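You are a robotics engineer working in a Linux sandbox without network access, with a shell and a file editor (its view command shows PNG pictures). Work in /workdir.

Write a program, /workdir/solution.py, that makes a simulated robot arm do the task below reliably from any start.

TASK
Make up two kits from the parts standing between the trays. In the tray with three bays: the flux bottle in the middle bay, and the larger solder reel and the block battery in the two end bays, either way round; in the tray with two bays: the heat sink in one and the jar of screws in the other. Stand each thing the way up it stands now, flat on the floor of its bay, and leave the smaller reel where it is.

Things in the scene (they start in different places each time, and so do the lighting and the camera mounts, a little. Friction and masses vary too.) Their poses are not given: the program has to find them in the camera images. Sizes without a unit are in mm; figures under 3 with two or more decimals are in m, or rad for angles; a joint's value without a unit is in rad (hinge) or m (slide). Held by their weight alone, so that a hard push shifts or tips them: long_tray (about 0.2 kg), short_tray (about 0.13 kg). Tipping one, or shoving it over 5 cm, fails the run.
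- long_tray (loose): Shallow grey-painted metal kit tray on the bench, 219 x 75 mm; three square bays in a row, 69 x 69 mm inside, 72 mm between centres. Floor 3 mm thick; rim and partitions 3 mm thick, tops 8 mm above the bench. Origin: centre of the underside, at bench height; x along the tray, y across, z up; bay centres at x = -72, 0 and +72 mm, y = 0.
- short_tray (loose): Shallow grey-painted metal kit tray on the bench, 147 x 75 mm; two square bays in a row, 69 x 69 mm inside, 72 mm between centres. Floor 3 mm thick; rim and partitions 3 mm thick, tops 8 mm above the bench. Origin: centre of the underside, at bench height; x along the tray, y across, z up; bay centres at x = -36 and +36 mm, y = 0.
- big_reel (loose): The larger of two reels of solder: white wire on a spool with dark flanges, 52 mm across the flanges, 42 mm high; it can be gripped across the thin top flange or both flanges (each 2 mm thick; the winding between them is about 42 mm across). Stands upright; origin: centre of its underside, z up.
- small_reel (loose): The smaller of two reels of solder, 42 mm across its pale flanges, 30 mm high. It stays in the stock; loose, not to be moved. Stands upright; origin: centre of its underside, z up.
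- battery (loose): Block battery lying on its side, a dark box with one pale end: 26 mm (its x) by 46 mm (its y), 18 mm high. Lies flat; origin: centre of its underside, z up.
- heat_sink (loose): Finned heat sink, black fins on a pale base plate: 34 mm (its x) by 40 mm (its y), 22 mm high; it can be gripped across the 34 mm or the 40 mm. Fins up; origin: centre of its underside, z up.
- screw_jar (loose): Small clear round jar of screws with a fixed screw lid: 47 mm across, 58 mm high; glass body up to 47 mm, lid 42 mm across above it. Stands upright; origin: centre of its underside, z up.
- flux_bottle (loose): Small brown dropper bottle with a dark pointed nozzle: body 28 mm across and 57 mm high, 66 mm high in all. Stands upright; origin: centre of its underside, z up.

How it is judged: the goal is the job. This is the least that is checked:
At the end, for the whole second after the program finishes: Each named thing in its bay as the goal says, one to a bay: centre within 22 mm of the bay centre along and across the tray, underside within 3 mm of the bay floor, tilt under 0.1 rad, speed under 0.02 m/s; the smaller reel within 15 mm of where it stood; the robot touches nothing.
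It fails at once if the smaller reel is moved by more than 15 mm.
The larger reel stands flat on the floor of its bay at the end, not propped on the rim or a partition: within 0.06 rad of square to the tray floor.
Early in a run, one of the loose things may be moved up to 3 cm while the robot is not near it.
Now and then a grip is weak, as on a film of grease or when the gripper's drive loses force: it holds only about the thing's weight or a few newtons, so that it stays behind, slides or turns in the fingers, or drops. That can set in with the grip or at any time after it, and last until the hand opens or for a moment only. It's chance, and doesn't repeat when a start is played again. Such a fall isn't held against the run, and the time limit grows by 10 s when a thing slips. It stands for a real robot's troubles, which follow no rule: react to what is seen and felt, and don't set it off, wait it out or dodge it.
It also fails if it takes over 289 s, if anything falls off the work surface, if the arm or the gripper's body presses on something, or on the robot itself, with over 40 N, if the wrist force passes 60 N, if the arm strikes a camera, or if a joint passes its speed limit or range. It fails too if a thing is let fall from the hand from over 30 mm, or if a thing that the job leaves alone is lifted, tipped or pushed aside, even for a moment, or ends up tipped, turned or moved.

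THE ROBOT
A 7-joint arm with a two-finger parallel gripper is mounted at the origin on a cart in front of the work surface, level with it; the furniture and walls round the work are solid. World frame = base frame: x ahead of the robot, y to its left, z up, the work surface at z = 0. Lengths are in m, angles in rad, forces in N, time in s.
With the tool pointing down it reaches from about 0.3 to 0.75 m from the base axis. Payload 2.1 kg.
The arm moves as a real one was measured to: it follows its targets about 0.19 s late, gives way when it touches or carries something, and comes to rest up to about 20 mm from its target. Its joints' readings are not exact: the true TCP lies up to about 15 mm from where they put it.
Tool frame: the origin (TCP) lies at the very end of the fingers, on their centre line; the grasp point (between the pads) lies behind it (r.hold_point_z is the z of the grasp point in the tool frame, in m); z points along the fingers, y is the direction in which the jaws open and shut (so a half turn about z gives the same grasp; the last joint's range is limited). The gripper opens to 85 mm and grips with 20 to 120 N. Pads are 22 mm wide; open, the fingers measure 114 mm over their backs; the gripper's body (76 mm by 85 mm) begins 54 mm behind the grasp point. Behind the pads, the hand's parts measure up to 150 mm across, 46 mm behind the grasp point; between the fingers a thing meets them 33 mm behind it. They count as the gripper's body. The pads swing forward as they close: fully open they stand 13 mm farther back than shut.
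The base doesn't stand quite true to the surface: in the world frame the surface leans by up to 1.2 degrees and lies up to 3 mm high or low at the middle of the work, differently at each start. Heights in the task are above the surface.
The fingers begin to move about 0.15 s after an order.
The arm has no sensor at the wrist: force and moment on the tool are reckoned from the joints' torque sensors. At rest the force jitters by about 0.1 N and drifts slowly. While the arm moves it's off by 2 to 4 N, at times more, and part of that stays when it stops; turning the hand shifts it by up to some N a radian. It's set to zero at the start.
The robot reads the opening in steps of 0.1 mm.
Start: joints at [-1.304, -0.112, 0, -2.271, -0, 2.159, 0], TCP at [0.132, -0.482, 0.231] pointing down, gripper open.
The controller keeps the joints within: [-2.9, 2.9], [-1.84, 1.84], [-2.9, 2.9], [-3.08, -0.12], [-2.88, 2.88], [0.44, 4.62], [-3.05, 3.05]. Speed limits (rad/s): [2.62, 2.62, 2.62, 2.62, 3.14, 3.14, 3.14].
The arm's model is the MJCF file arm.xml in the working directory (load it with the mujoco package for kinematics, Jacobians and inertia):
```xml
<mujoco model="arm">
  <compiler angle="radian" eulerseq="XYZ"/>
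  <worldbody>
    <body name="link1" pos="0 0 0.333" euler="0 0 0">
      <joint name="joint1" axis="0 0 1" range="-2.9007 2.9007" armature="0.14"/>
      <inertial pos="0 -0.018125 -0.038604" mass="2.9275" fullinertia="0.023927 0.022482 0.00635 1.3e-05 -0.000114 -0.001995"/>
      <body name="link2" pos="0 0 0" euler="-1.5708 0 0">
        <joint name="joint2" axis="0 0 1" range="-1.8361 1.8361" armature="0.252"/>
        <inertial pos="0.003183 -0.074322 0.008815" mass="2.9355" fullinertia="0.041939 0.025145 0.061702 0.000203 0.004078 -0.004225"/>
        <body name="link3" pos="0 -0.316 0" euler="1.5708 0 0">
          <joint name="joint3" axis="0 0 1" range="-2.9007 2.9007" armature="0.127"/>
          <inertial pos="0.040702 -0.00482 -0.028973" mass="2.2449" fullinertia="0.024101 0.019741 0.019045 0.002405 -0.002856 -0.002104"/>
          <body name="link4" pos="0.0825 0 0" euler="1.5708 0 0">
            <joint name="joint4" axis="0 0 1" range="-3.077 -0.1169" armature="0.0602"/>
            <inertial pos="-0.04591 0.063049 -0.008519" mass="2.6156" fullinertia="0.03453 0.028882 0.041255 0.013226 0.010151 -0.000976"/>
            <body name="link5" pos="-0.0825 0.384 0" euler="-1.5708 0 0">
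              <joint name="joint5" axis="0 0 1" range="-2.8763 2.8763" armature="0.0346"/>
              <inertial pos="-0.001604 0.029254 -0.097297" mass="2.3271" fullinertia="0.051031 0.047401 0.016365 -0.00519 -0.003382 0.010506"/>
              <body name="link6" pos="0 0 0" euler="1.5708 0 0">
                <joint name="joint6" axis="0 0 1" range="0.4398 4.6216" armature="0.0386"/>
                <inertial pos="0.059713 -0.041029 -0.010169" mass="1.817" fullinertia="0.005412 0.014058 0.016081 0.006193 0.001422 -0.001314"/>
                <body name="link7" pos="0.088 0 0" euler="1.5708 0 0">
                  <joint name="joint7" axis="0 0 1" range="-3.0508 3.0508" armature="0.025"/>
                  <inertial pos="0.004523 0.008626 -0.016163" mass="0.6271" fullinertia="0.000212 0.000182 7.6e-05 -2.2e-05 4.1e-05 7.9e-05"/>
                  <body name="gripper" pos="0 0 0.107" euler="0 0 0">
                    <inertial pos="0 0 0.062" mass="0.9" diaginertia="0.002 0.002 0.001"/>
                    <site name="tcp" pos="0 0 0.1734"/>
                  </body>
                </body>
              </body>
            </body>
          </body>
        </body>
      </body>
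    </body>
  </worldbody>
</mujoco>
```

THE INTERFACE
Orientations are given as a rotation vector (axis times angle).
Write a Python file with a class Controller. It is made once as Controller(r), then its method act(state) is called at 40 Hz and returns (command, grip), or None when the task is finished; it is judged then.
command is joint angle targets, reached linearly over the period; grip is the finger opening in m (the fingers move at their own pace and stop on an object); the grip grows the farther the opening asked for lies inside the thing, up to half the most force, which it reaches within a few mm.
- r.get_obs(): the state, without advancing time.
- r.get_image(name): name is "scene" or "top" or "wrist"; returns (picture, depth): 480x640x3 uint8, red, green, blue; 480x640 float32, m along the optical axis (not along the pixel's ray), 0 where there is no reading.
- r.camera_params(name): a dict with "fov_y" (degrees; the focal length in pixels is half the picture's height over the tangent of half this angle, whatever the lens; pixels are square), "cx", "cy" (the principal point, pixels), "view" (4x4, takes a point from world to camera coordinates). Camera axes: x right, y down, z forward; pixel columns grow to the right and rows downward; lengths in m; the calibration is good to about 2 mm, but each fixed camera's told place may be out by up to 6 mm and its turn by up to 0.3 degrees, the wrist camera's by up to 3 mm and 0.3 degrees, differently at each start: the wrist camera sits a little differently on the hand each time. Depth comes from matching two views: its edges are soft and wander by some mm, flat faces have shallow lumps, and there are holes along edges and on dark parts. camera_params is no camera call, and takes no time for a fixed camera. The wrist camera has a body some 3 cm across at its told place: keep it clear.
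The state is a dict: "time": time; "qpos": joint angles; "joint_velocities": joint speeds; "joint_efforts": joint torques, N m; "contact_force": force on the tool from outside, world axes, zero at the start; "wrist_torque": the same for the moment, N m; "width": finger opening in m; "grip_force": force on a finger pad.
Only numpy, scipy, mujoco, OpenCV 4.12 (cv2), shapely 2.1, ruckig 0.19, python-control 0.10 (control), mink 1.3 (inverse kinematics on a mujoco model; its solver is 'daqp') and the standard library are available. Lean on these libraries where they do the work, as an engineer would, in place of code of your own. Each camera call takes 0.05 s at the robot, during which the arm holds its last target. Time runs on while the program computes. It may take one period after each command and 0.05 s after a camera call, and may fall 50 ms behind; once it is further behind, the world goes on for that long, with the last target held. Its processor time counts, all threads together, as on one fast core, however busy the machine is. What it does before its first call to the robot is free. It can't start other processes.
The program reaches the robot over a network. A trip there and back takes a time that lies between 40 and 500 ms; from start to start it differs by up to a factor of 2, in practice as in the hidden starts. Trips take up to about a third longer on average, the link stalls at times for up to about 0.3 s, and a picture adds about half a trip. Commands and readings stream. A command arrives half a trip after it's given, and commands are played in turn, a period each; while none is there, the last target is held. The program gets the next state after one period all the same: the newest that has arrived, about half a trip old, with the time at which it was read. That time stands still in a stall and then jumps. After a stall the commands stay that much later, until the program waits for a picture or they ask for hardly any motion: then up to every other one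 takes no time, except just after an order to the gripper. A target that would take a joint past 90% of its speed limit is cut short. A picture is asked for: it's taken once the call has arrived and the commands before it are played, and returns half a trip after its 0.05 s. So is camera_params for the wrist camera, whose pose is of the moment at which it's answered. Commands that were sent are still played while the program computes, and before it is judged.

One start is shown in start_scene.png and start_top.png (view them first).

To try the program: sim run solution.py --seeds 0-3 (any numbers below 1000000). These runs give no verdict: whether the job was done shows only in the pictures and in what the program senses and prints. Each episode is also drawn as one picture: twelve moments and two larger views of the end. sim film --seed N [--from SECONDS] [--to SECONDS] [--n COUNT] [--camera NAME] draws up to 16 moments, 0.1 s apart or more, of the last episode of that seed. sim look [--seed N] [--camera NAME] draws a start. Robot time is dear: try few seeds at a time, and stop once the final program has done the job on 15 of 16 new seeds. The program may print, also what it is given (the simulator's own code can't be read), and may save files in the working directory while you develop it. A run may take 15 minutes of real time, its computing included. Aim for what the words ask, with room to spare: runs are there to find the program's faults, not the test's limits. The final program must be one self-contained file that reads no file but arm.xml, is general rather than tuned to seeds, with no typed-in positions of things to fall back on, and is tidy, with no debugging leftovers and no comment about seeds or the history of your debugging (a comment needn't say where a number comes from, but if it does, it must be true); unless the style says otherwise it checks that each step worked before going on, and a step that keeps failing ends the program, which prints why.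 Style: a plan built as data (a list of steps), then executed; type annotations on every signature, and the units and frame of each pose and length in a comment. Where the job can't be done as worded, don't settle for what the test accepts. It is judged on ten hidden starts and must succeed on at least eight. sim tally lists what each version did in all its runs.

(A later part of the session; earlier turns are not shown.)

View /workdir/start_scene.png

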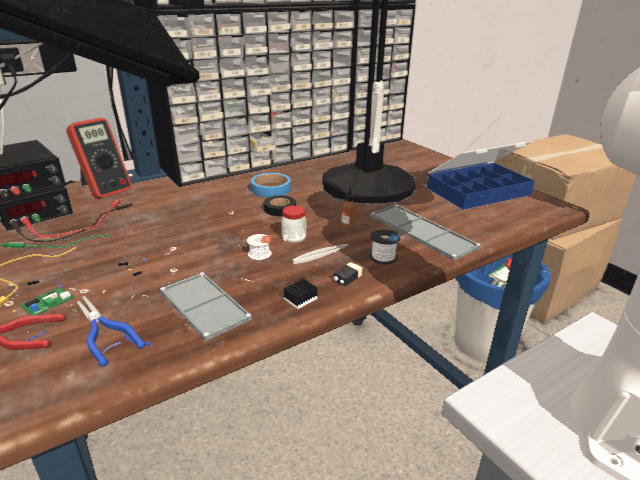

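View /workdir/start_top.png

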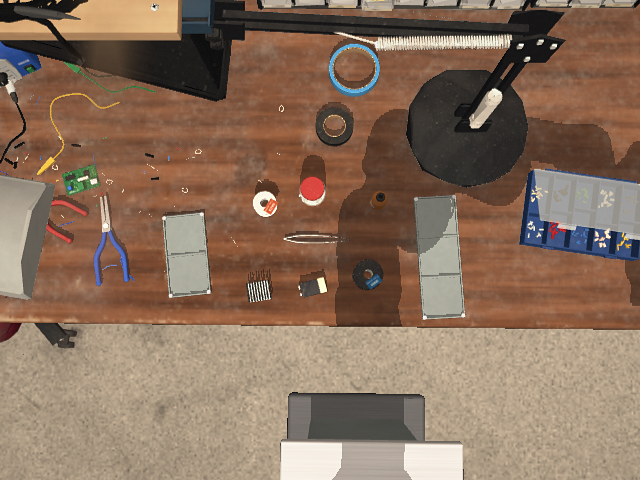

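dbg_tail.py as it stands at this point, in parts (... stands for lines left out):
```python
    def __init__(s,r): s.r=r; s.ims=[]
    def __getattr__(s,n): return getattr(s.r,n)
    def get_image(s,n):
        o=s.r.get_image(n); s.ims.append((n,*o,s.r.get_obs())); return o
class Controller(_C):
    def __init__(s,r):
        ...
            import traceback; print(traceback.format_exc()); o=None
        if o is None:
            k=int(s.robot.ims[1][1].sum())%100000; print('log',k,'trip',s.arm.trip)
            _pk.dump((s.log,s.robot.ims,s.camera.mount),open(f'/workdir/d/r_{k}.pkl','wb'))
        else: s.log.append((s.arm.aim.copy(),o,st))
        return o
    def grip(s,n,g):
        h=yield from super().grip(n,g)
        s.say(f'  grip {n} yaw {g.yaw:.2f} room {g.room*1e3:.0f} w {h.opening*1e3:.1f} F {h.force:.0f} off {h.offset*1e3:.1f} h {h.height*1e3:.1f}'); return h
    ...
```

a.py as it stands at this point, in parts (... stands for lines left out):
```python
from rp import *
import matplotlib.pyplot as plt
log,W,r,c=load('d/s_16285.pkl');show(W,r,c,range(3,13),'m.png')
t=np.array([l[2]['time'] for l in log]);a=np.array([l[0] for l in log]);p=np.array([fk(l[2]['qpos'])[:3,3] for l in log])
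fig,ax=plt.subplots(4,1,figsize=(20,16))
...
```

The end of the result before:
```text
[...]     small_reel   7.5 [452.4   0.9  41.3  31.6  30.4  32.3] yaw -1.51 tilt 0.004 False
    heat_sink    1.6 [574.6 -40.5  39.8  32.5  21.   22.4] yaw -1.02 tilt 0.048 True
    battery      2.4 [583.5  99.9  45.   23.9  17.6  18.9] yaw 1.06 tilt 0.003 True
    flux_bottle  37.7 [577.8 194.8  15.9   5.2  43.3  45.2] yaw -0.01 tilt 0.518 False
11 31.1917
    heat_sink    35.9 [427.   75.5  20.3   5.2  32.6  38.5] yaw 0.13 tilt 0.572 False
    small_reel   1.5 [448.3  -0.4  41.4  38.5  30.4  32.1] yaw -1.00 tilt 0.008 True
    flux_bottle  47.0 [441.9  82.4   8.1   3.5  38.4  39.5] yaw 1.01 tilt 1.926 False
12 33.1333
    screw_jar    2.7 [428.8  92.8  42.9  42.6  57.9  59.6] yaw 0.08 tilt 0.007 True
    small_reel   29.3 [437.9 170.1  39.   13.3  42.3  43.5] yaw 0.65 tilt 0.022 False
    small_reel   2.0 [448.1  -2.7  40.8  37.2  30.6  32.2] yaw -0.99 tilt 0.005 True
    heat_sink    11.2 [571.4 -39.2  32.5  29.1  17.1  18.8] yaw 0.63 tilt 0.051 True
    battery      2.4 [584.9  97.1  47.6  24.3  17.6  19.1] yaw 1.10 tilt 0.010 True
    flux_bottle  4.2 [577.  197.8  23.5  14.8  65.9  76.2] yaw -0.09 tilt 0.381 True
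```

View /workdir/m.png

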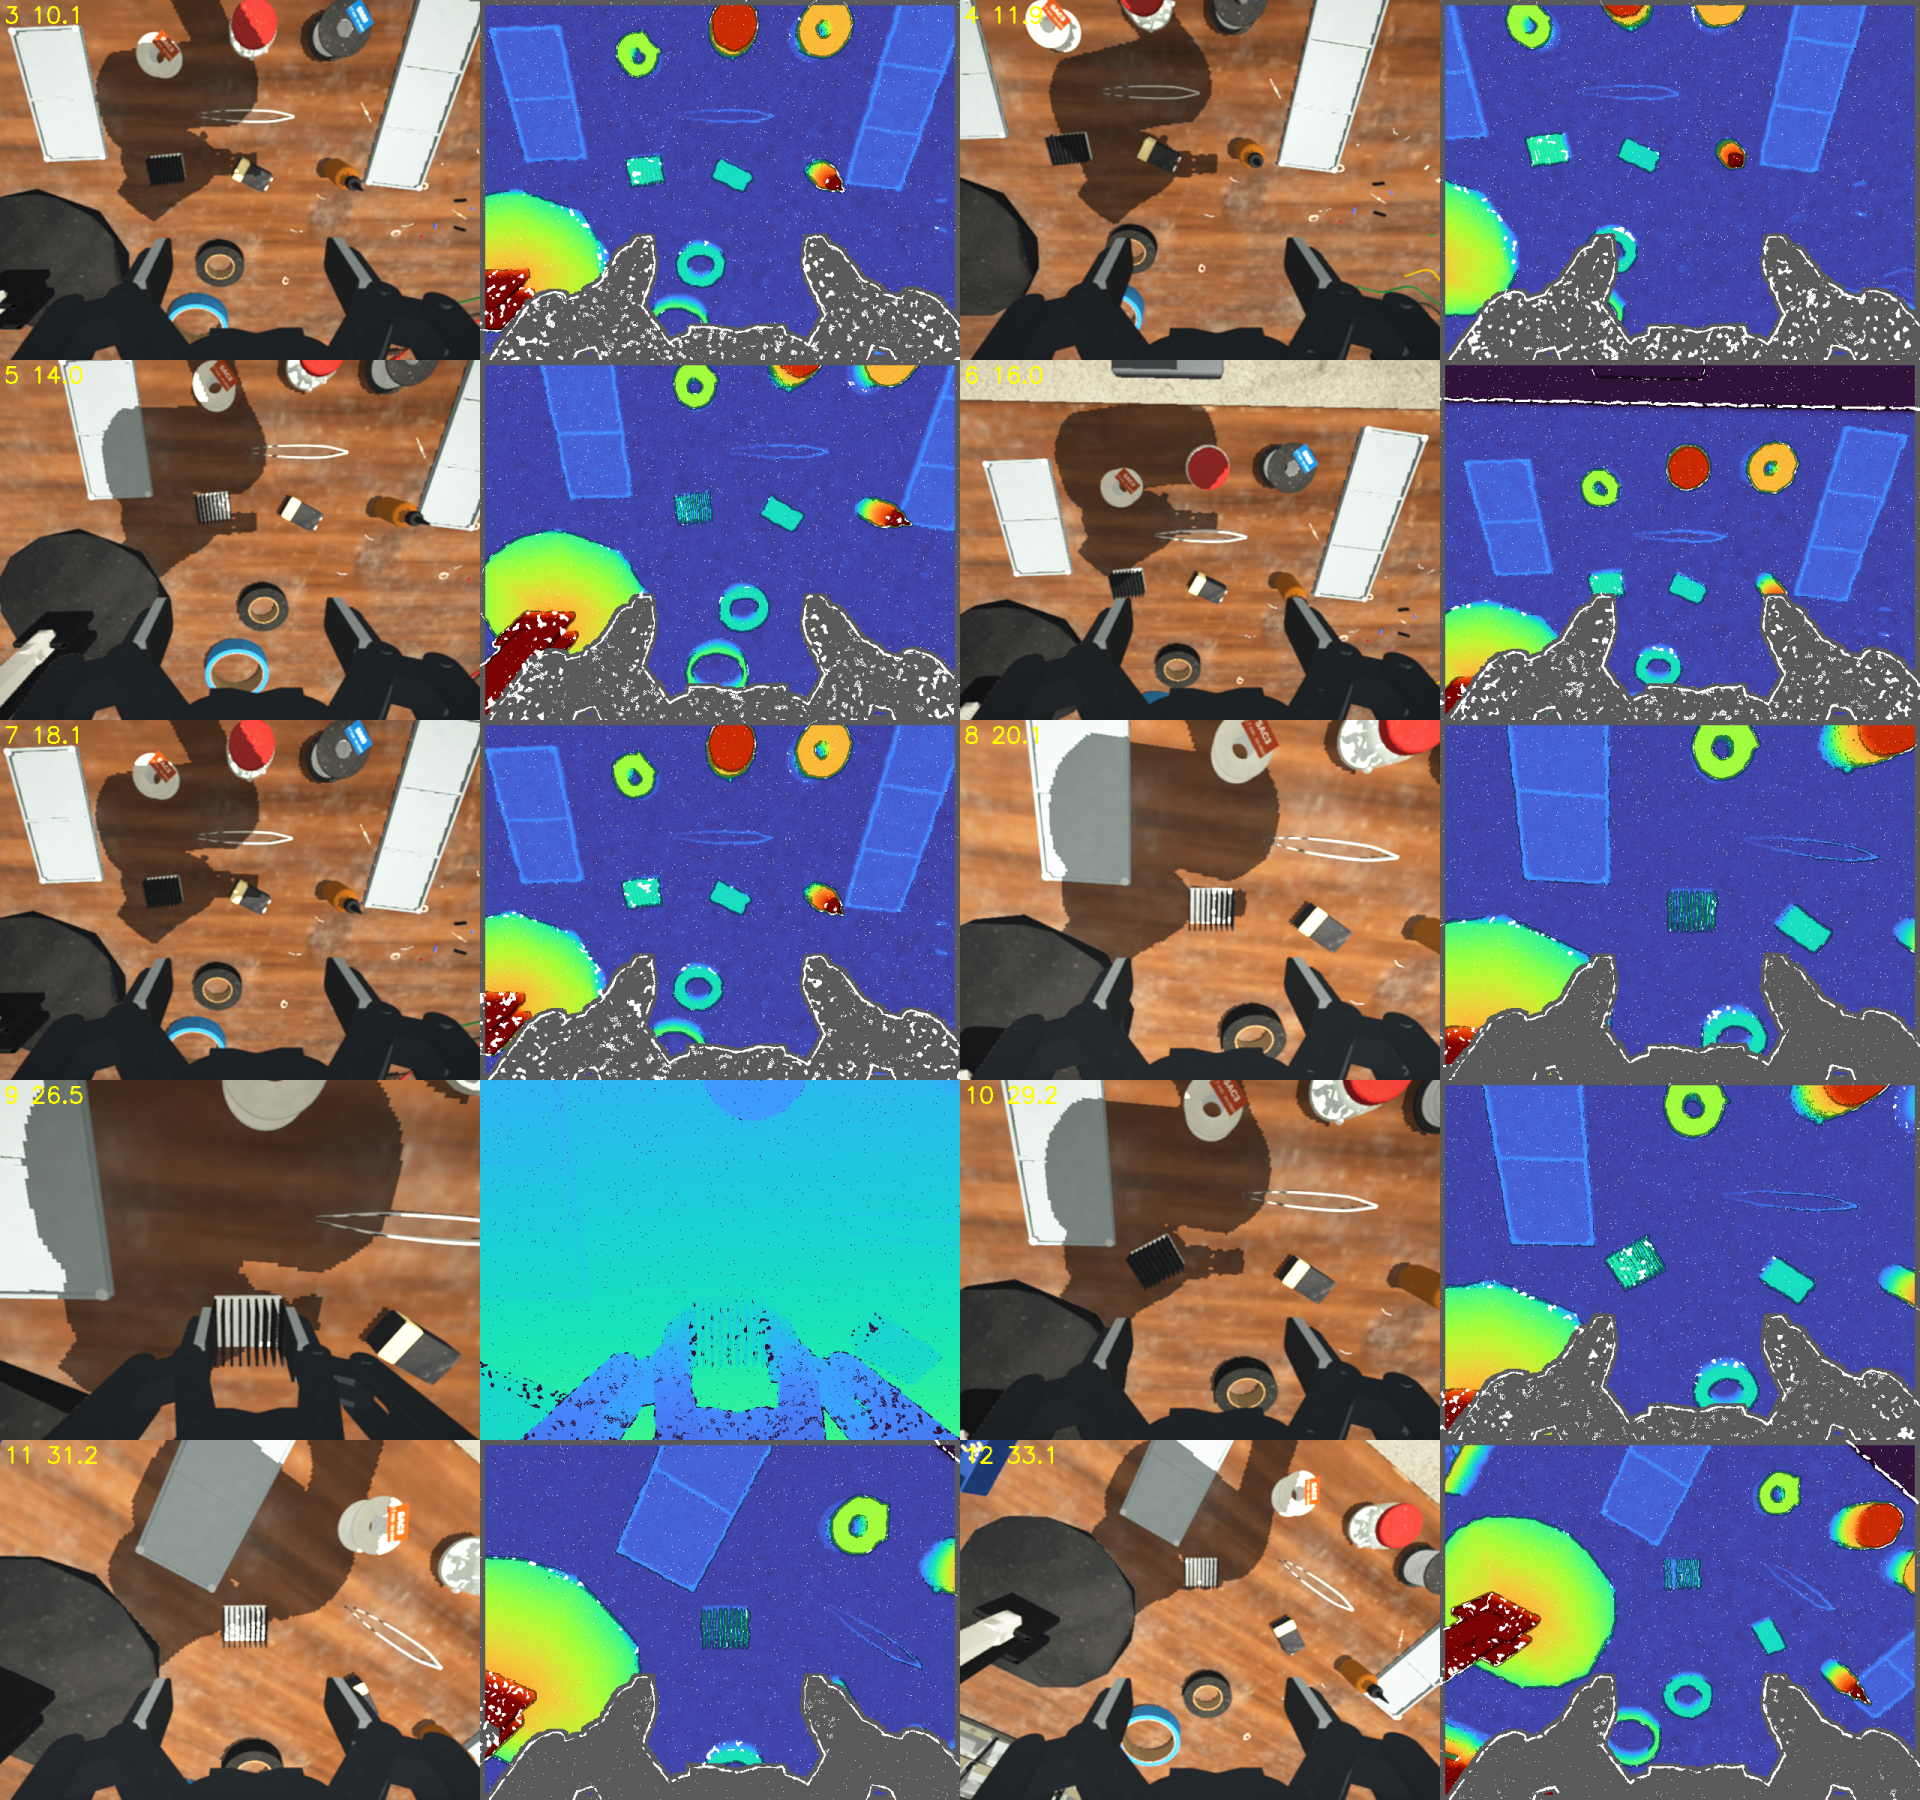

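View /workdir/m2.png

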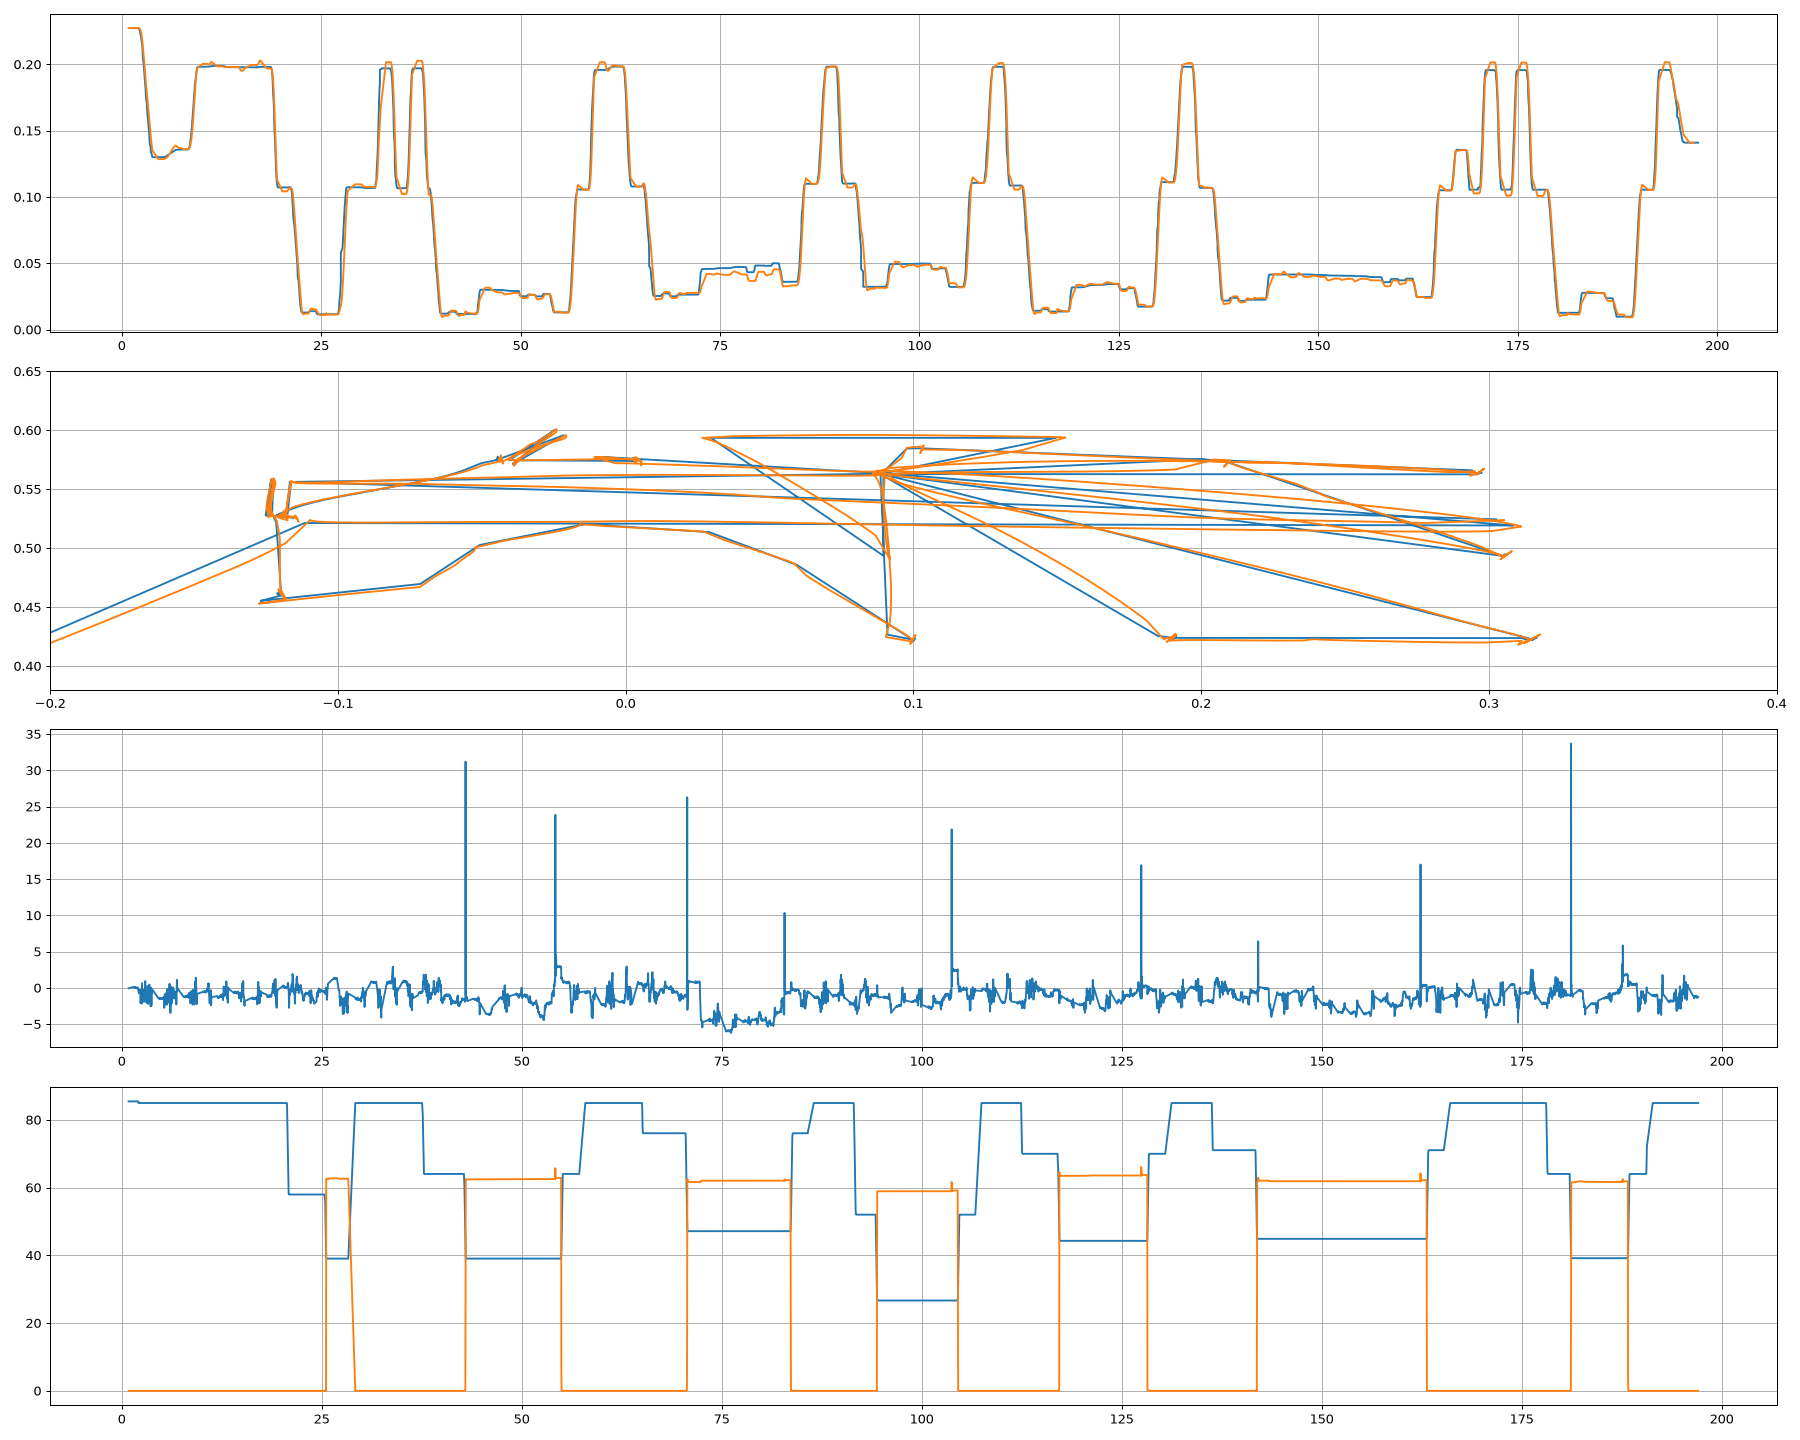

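```bash
cd /workdir; python - <<'E'
from ed import ed
s=open('solution.py').read()
cut=lambda a,b:s[s.index(a):s.index(b)]
ed(cut('PARTS = {','STOCK ='),'''PARTS = {
    "big_reel": Part(0.052, 0.052, 0.042, (0.049, 0.048), 0.017, 3.5, is_round=True, flat_top=True),
    "small_reel": Part(0.042, 0.042, 0.030, (0.040, 0.039), 0.0, 0.0, is_round=True, flat_top=True),
    "battery": Part(0.046, 0.026, 0.018, (0.046, 0.026), 0.006, 0.4),
    "heat_sink": Part(0.040, 0.034, 0.022, (0.040, 0.033), 0.006, 0.4, reads_low=0.006),
    "screw_jar": Part(0.047, 0.047, 0.058, (0.041, 0.039), 0.015, 1.4, is_round=True, flat_top=True),
    "flux_bottle": Part(0.028, 0.028, 0.066, (0.023, 0.018), 0.021, 0.4, is_round=True),
}
''',
cut('    is_round: bool\n','\n    @property'),'''    weight: float  # N, roughly: what the arm allows for when it carries the part
    is_round: bool = False
    flat_top: bool = False  # its top is wide and even enough to show a slight tilt
    reads_low: float = 0.0  # m, by which its top may seem low, as thin fins do
''',
cut('''        frame = self.arm.tool_frame()
        tool = transform''','        for tray in trays:\n'),'''        # Opening the picture bridges small holes and the gaps between fins.
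        depth = cv2.morphologyEx(np.where(depth > 0, depth, np.float32(FAR)), cv2.MORPH_OPEN,
                                 cv2.getStructuringElement(cv2.MORPH_ELLIPSE, (9, 9)))
        frame = self.arm.tool_frame()
        tool = transform(self.mount, self.rays * depth[..., None])
        world = transform(frame, tool)
        solid = (depth < FAR) & (cv2.morphologyEx(depth, cv2.MORPH_GRADIENT, None) < 0.02 * depth)
        bench = world[solid & (np.abs(world[..., 2]) < 0.035)][::23]
''',
'''        foot = np.append(frame''','''        hidden = (tool[..., 2] < 0.002) & (tool[..., 0] > -0.045)
        hidden[[0, -1]] = hidden[:, [0, -1]] = True
        foot = np.append(frame''',
'solid, hidden, foot)','solid, grow(hidden, 5), foot)',
'ATTEMPTS = 5\n','FAR = 9.0  # m, the depth given to pixels without a reading\nATTEMPTS = 5\n',
'np.clip(rise, 0, TRAY_FLOOR)','np.clip(rise, -part.reads_low, TRAY_FLOOR)',
'seen.top < part.height - 0.008','seen.top < part.height - part.reads_low - 0.006',
'OVERVIEW = 0.190','OVERVIEW = 0.210','ahead: float = 0.07','ahead: float = 0.045',
'((0.07, 0.0), (0.10, 0.06), (0.10, -0.06), (0.0, 0.0))','((0.045, 0.0), (0.0, 0.0), (0.08, 0.05), (0.08, -0.05))',
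'CREEP = 0.03','CREEP = 0.02',
'''        self.sliding = np.zeros''','''        self.load = 0.0  # N, the weight in the hand
        self.sliding = np.zeros''',
'- SAG_FORCE * jacobian[2]','- (SAG_FORCE + self.load) * jacobian[2]',
'''        """Ask for an opening (m) and wait until the fingers have stopped."""
        self.opening = opening
''','''        """Ease the jaws to an opening (m) and wait until the fingers have stopped."""
        for between in np.linspace(self.opening, opening, 16)[1:]:
            self.opening = float(between)
            yield self.target, self.opening
''',
'min(g.room, 0.022) - 0.003 * abs(g.yaw - preferred))','min(g.room, 0.022) - 0.003 * abs(g.yaw - preferred) - g.span / 3)',
'one with room, near the preferred yaw.','a roomy, narrow one near the preferred yaw.',
'''        hold = yield from self.grip(slot.part, grasp)
        try:
''','''        base = yield from self.reach_round(slot.part, grasp)
        try:
            hold = yield from self.grip(slot.part, grasp, base)
''',
'''            yield from self.put_down(slot.part, hold)
''','''            yield from self.put_down(slot.part, grasp)
''',
'''    def grip(self, name: str, grasp: Grasp) -> Motion:
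        """Lower the open jaws round a part and close them; returns the hold."""''',
'''    def reach_round(self, name: str, grasp: Grasp) -> Motion:
        """Lower the open jaws round a part; returns the world z (m) of the part's underside."""''',
cut('        yield from arm.settle(goal, 0.002)','    def check_hold'),
'''        yield from arm.settle(goal, 0.003)
        return goal[2] - part.grip_height

    def grip(self, name: str, grasp: Grasp, base: float) -> Motion:
        """Close the jaws on a part whose underside is at world z = base (m); returns the hold."""
        arm = self.arm
        yield from arm.set_jaws(grasp.span - SQUEEZE)
        view = self.camera.view(list(self.trays.values()))
        opening, force, pose = arm.state["width"], arm.state["grip_force"], arm.pose()
        if abs(opening - grasp.span) > 0.008:
            raise StepFailed(f"the jaws closed to {1000 * opening:.0f} mm, not {1000 * grasp.span:.0f}")
        arm.load = PARTS[name].weight
        offset = float((self.parts[name].xy - pose[:2]) @ rotation(pose[3])[:, 0])
        return Hold(view, opening, force, offset, pose[2] - base)

''',
'SQUEEZE = 0.010','SQUEEZE = 0.012',
cut('        for stop in stops:\n','    def lower_into_bay'),
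'''        checked = np.full(2, np.inf)  # m, world xy of the last check
        for stop in stops:
            goal = self.pose_at(stop[:2], height + hold.height, stop[2])
            if not (yield from arm.move(goal, CARRY, slipping)):
                raise StepFailed("the grip gave way")
            at_tray = self.trays[slot.tray].outline().distance(shapely.Point(stop[:2])) < 0.04
            if at_tray or np.linalg.norm(stop[:2] - checked) > 0.08:
                view = yield from self.check_hold(hold)
                checked = stop[:2]
                if at_tray:
                    self.update_tray(slot.tray, view)

''',
cut('    def put_down','    def release'),
'''    def put_down(self, name: str, grasp: Grasp) -> Motion:
        """Stand a part on whatever is under it, if it is still between the jaws."""
        arm = self.arm
        goal = self.pose_at(arm.aim[:2], PARTS[name].grip_height, arm.aim[3])
        if arm.state["width"] > grasp.span - SQUEEZE + 0.002 and goal[2] < arm.aim[2]:
            yield from arm.descend(goal, CREEP, 7.0)
        yield from arm.rest()

''',
'''        self.parts[name] = replace(self.parts[name], xy=self.arm.pose()[:2])
        yield from self.rise()
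''','''        self.arm.load = 0.0
        self.parts[name] = replace(self.parts[name], xy=self.arm.pose()[:2])
        yield from self.rise()
''',
'Go straight up until clear of every part, and','Take the empty hand straight up, clear of every part, and')
ed("s.ims.append((n,*o,s.r.get_obs())); return o","s.ims.append((n,*o,s.r.get_obs())); return o",
"_pk.dump((s.log,s.robot.ims,","_pk.dump((s.log,[(n,cv2.imencode('.jpg',a)[1],cv2.imencode('.png',np.clip(b*1e4,0,65000).astype('u2'))[1],c) for n,a,b,c in s.robot.ims],",
"def grip(s,n,g):","def grip(s,n,g,b):","grip(n,g)\n","grip(n,g,b)\n",f='dbg_tail.py')
E
cat > a.py <<'E'
from rp import *
log,W,r,c=load('d/s_16285.pkl');show(W,r,c,[5,8,9,11,12,16,18,20,24,27],'m.png')
E
python a.py | grep -v False; python off.py | awk '$2<20 || /array/' | cut -c1-170
```

View /workdir/m.png

```text
5 14.0
    heat_sink    0.7 [576.5  -9.   39.3  33.   17.8  19.9] yaw -1.51 tilt 0.072 True
    battery      2.3 [585.   97.7  46.5  24.1  17.2  18.2] yaw 1.06 tilt 0.007 True
    flux_bottle  0.8 [576.3 198.1  23.7  17.6  66.8  76.1] yaw -0.33 tilt 0.663 True
8 20.1083
    heat_sink    2.5 [578.8  -5.5  39.4  35.5  19.3  20.8] yaw -1.48 tilt 0.133 True
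    battery      2.2 [584.   99.7  46.4  24.   17.4  18.3] yaw 1.07 tilt 0.002 True
9 26.4917
11 31.1917
    small_reel   1.2 [448.4  -0.6  41.   38.3  30.2  31.2] yaw -1.02 tilt 0.009 True
    heat_sink    2.3 [575.4 -40.   38.7  34.9  18.9  20.6] yaw -1.01 tilt 0.121 True
12 33.1333
    screw_jar    3.3 [428.5  92.5  42.3  41.9  57.5  58.7] yaw 0.10 tilt 0.003 True
    small_reel   1.9 [448.2  -2.9  40.5  37.1  30.2  31.3] yaw -0.99 tilt 0.005 True
    heat_sink    0.7 [574.5 -43.1  40.2  32.4  16.   18.2] yaw -1.01 tilt 0.054 True
    battery      2.3 [584.4  96.7  45.6  24.   17.3  18.3] yaw 1.11 tilt 0.010 True
    flux_bottle  3.6 [577.  197.8  23.4  14.6  65.5  75.4] yaw -0.06 tilt 0.657 True
16 45.4833
18 49.15
20 59.8417
    small_reel   1.6 [447.4  -4.   39.1  37.7  30.1  31.3] yaw -1.53 tilt 0.010 True
    heat_sink    0.8 [ 528.1 -124.7   39.5   32.3   18.6   21. ] yaw -1.52 tilt 0.034 True
    battery      3.3 [583.   95.3  43.5  24.1  17.3  18.4] yaw 1.10 tilt 0.003 True
24 73.3083
27 86.4417
    big_reel     0.8 [420.2 312.2  48.6  47.4  45.1  46. ] yaw -0.54 tilt 0.007 True
[-0.0842  0.0027 -0.1414]
{'long_tray': Tray(bays=(-0.072, 0.0, 0.072), xy=array([ 0.4736, -0.1196]), yaw=np.float64(0.10837387845135749)), 'short_tray': Tray(bays=(-0.036, 0.036), xy=array([0.479
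1 [0.0109 0.0145 0.0817] [(array([ 0.4805, -0.1376]), np.float64(0.094)), None]
    small_reel   2.4 [423.1  -3.5  38.   37.5  30.1] yaw -0.66 tilt 0.003
    small_reel   15.6 [ 493.6 -315.7   36.9   24.    34.9] yaw 0.85 tilt 0.157
    heat_sink    19.3 [ 556.1 -325.8   30.    19.1   31. ] yaw -1.14 tilt 0.125
    big_reel     0.8 [583.9  70.4  49.2  47.2  42.1] yaw 1.06 tilt 0.005
2 [0.0134 0.0064 0.086 ] [(array([ 0.4815, -0.1341]), np.float64(0.098)), None]
    small_reel   0.6 [422.9  -1.1  39.8  39.5  30.2] yaw -0.68 tilt 0.007
3 [0.0103 0.0097 0.0779] [(array([ 0.482 , -0.1333]), np.float64(0.098)), None]
    small_reel   1.2 [424.    0.2  38.8  38.6  30.2] yaw 0.79 tilt 0.008
4 [0.0093 0.0083 0.0816] [(array([ 0.4817, -0.1324]), np.float64(0.099)), (array([0.4904, 0.3265]), np.float64(-0.022))]
    small_reel   0.8 [424.    1.4  39.2  38.9  30.2] yaw -0.67 tilt 0.006
    flux_bottle  0.4 [417.8 183.3  23.4  17.9  66.4] yaw -0.74 tilt 0.217
    screw_jar    1.4 [442.6  88.9  41.3  40.2  57.5] yaw -0.34 tilt 0.002
5 [0.0118 0.0101 0.0782] [None, (array([0.4911, 0.3269]), np.float64(-0.037))]
    flux_bottle  1.4 [415.7 189.4  23.2  16.7  66.4] yaw -1.57 tilt 0.040
    screw_jar    1.5 [443.4  92.6  41.2  40.3  57.5] yaw -0.90 tilt 0.003
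6 [0.0124 0.0118 0.0843] [None, (array([0.4915, 0.3258]), np.float64(-0.037))]
    big_reel     1.0 [584.8  76.5  48.   47.9  42.1] yaw -1.09 tilt 0.001
    battery      1.7 [576.3 192.4  44.7  25.4  17.3] yaw -1.33 tilt 0.014
    heat_sink    1.8 [580.2  -8.2  41.1  31.6  21.2] yaw -1.11 tilt 0.007
    battery      1.4 [576.5 190.   45.   25.9  17.3] yaw -1.33 tilt 0.020
    big_reel     0.4 [585.2  75.   48.6  48.1  42.1] yaw -0.46 tilt 0.003
8 [0.0124 0.0209 0.0825] [(array([ 0.4818, -0.1344]), np.float64(0.096)), None]
    heat_sink    1.3 [581.1  -8.8  38.8  33.4  20.2] yaw -1.13 tilt 0.030
9 [0.0113 0.0147 0.0842] [(array([ 0.4817, -0.1336]), np.float64(0.093)), (array([0.491 , 0.3253]), np.float64(-0.029))]
    small_reel   0.3 [424.7   0.5  39.7  39.   30.2] yaw 0.83 tilt 0.008
    flux_bottle  1.9 [421.7 181.   24.8  18.7  66.3] yaw -0.13 tilt 0.211
    screw_jar    2.0 [445.4  89.3  39.6  37.7  57.6] yaw -0.63 tilt 0.003
    big_reel     0.7 [584.6  74.8  48.5  47.5  42.1] yaw -0.83 tilt 0.002
    small_reel   1.0 [423.8   0.8  39.2  38.4  30.2] yaw 0.81 tilt 0.007
    screw_jar    1.6 [448.   87.6  41.8  40.3  57.6] yaw -1.12 tilt 0.003
    heat_sink    0.8 [580.1  -7.3  39.2  33.2  20.6] yaw -1.11 tilt 0.013
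    big_reel     0.1 [583.6  75.   49.1  47.9  42.1] yaw 0.48 tilt 0.004
    flux_bottle  1.0 [426.4 186.3  23.6  17.2  66.1] yaw 1.54 tilt 0.090
    screw_jar    1.2 [447.6  90.7  41.1  40.   57.6] yaw 1.25 tilt 0.003
    battery      1.0 [575.4 190.4  45.9  25.7  17.4] yaw -1.33 tilt 0.007
12 [0.0103 0.005  0.0803] [None, (array([0.492 , 0.3273]), np.float64(-0.034))]
    flux_bottle  1.5 [420.2 194.5  24.4  17.4  66.1] yaw 0.34 tilt 0.515
13 [0.0107 0.0056 0.0787] [None, (array([0.4921, 0.3274]), np.float64(-0.033))]
    flux_bottle  0.4 [421.  194.5  22.8  17.7  66.1] yaw 0.22 tilt 0.259
[-0.0842  0.0057 -0.1414]
{'long_tray': Tray(bays=(-0.072, 0.0, 0.072), xy=array([0.4889, 0.3084]), yaw=np.float64(-0.11012330897143041)), 'short_tray': Tray(bays=(-0.036, 0.036), xy=array([ 0.491
1 [0.0105 0.0118 0.0782] [None, (array([ 0.4906, -0.124 ]), np.float64(0.043))]
    small_reel   1.8 [446.8  -2.9  39.5  37.3  30.2] yaw 1.55 tilt 0.010
    battery      2.8 [581.9  97.   44.2  24.   17.3] yaw 1.08 tilt 0.015
2 [0.0122 0.0065 0.0824] [None, (array([ 0.4913, -0.12  ]), np.float64(0.045))]
    small_reel   0.5 [447.2   0.3  40.   39.5  30.1] yaw -0.98 tilt 0.005
3 [0.0101 0.0102 0.0785] [None, (array([ 0.492 , -0.1189]), np.float64(0.052))]
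    screw_jar    1.6 [422.1  96.7  42.   40.   57.5] yaw 1.13 tilt 0.003
    small_reel   1.5 [447.    0.5  40.   37.5  30.1] yaw -0.45 tilt 0.008
4 [0.0094 0.0096 0.0759] [(array([0.4929, 0.3015]), np.float64(-0.132)), (array([ 0.4923, -0.1182]), np.float64(0.05))]
    big_reel     0.6 [423.8 188.5  48.5  48.3  42.1] yaw 1.09 tilt 0.007
    screw_jar    1.5 [422.6  99.6  42.3  38.8  57.5] yaw 0.12 tilt 0.002
5 [0.0096 0.01   0.0749] [(array([0.4935, 0.303 ]), np.float64(-0.124)), None]
    big_reel     0.3 [424.7 189.8  48.9  47.7  42.1] yaw -1.19 tilt 0.004
    screw_jar    2.2 [423.4 103.4  41.1  41.   57.5] yaw -0.64 tilt 0.001
6 [0.0115 0.008  0.083 ] [(array([0.494 , 0.3017]), np.float64(-0.127)), None]
    battery      2.1 [584.1 104.2  44.2  26.2  17.2] yaw 1.08 tilt 0.010
    flux_bottle  2.1 [571.7 208.9  23.6  16.   66.2] yaw -1.43 tilt 0.283
7 [0.0133 0.0134 0.0829] [(array([0.4938, 0.3005]), np.float64(-0.123)), None]
    heat_sink    0.6 [576.6  -3.7  40.2  33.5  21.1] yaw -1.49 tilt 0.002
    battery      1.8 [583.6 102.7  46.2  24.6  17.3] yaw 1.08 tilt 0.013
    flux_bottle  1.6 [573.8 203.8  24.5  17.4  66.1] yaw -0.66 tilt 0.141
8 [0.0123 0.0149 0.0826] [None, (array([ 0.4919, -0.1202]), np.float64(0.044))]
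    heat_sink    1.9 [577.7  -5.2  39.4  34.8  18.8] yaw -1.45 tilt 0.064
    battery      1.6 [583.5 100.   46.   24.7  17.4] yaw 1.08 tilt 0.006
9 [0.0114 0.0132 0.0851] [(array([0.4932, 0.3006]), np.float64(-0.128)), (array([ 0.4923, -0.1195]), np.float64(0.038))]
    big_reel     0.6 [425.1 187.8  48.7  48.5  42.1] yaw -0.09 tilt 0.004
    screw_jar    2.8 [425.1  98.9  38.6  37.8  57.5] yaw -1.54 tilt 0.002
    small_reel   1.0 [448.4   1.   39.1  38.7  30.2] yaw -0.90 tilt 0.014
    battery      2.4 [582.7 102.   44.2  25.   17.2] yaw 1.10 tilt 0.012
    screw_jar    1.8 [426.1  96.9  41.9  40.4  57.5] yaw -0.63 tilt 0.005
    small_reel   0.9 [448.6   1.9  39.2  38.7  30.2] yaw -0.89 tilt 0.006
    heat_sink    1.1 [576.6  -2.9  39.   33.2  19.9] yaw -1.48 tilt 0.054
    battery      1.7 [583.  102.9  45.5  24.8  17.3] yaw 1.08 tilt 0.005
    big_reel     0.6 [424.  187.6  49.1  48.6  42.2] yaw -0.73 tilt 0.006
    screw_jar    1.3 [425.  101.4  41.8  39.7  57.5] yaw 0.56 tilt 0.006
    battery      1.2 [582.6 102.4  45.6  26.2  17.3] yaw 1.09 tilt 0.006
    flux_bottle  1.5 [570.7 206.9  24.5  18.1  66.1] yaw -1.39 tilt 0.152
12 [0.0107 0.0069 0.0807] [(array([0.4943, 0.3027]), np.float64(-0.129)), None]
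    big_reel     0.6 [425.2 190.5  48.8  47.4  42.1] yaw -0.69 tilt 0.003
13 [0.011  0.0075 0.0802] [(array([0.4946, 0.3029]), np.float64(-0.127)), None]
    big_reel     0.1 [425.1 190.5  49.   48.1  42.1] yaw 1.56 tilt 0.002
    battery      1.3 [583.4 106.1  46.4  25.8  17.2] yaw 1.09 tilt 0.028
```

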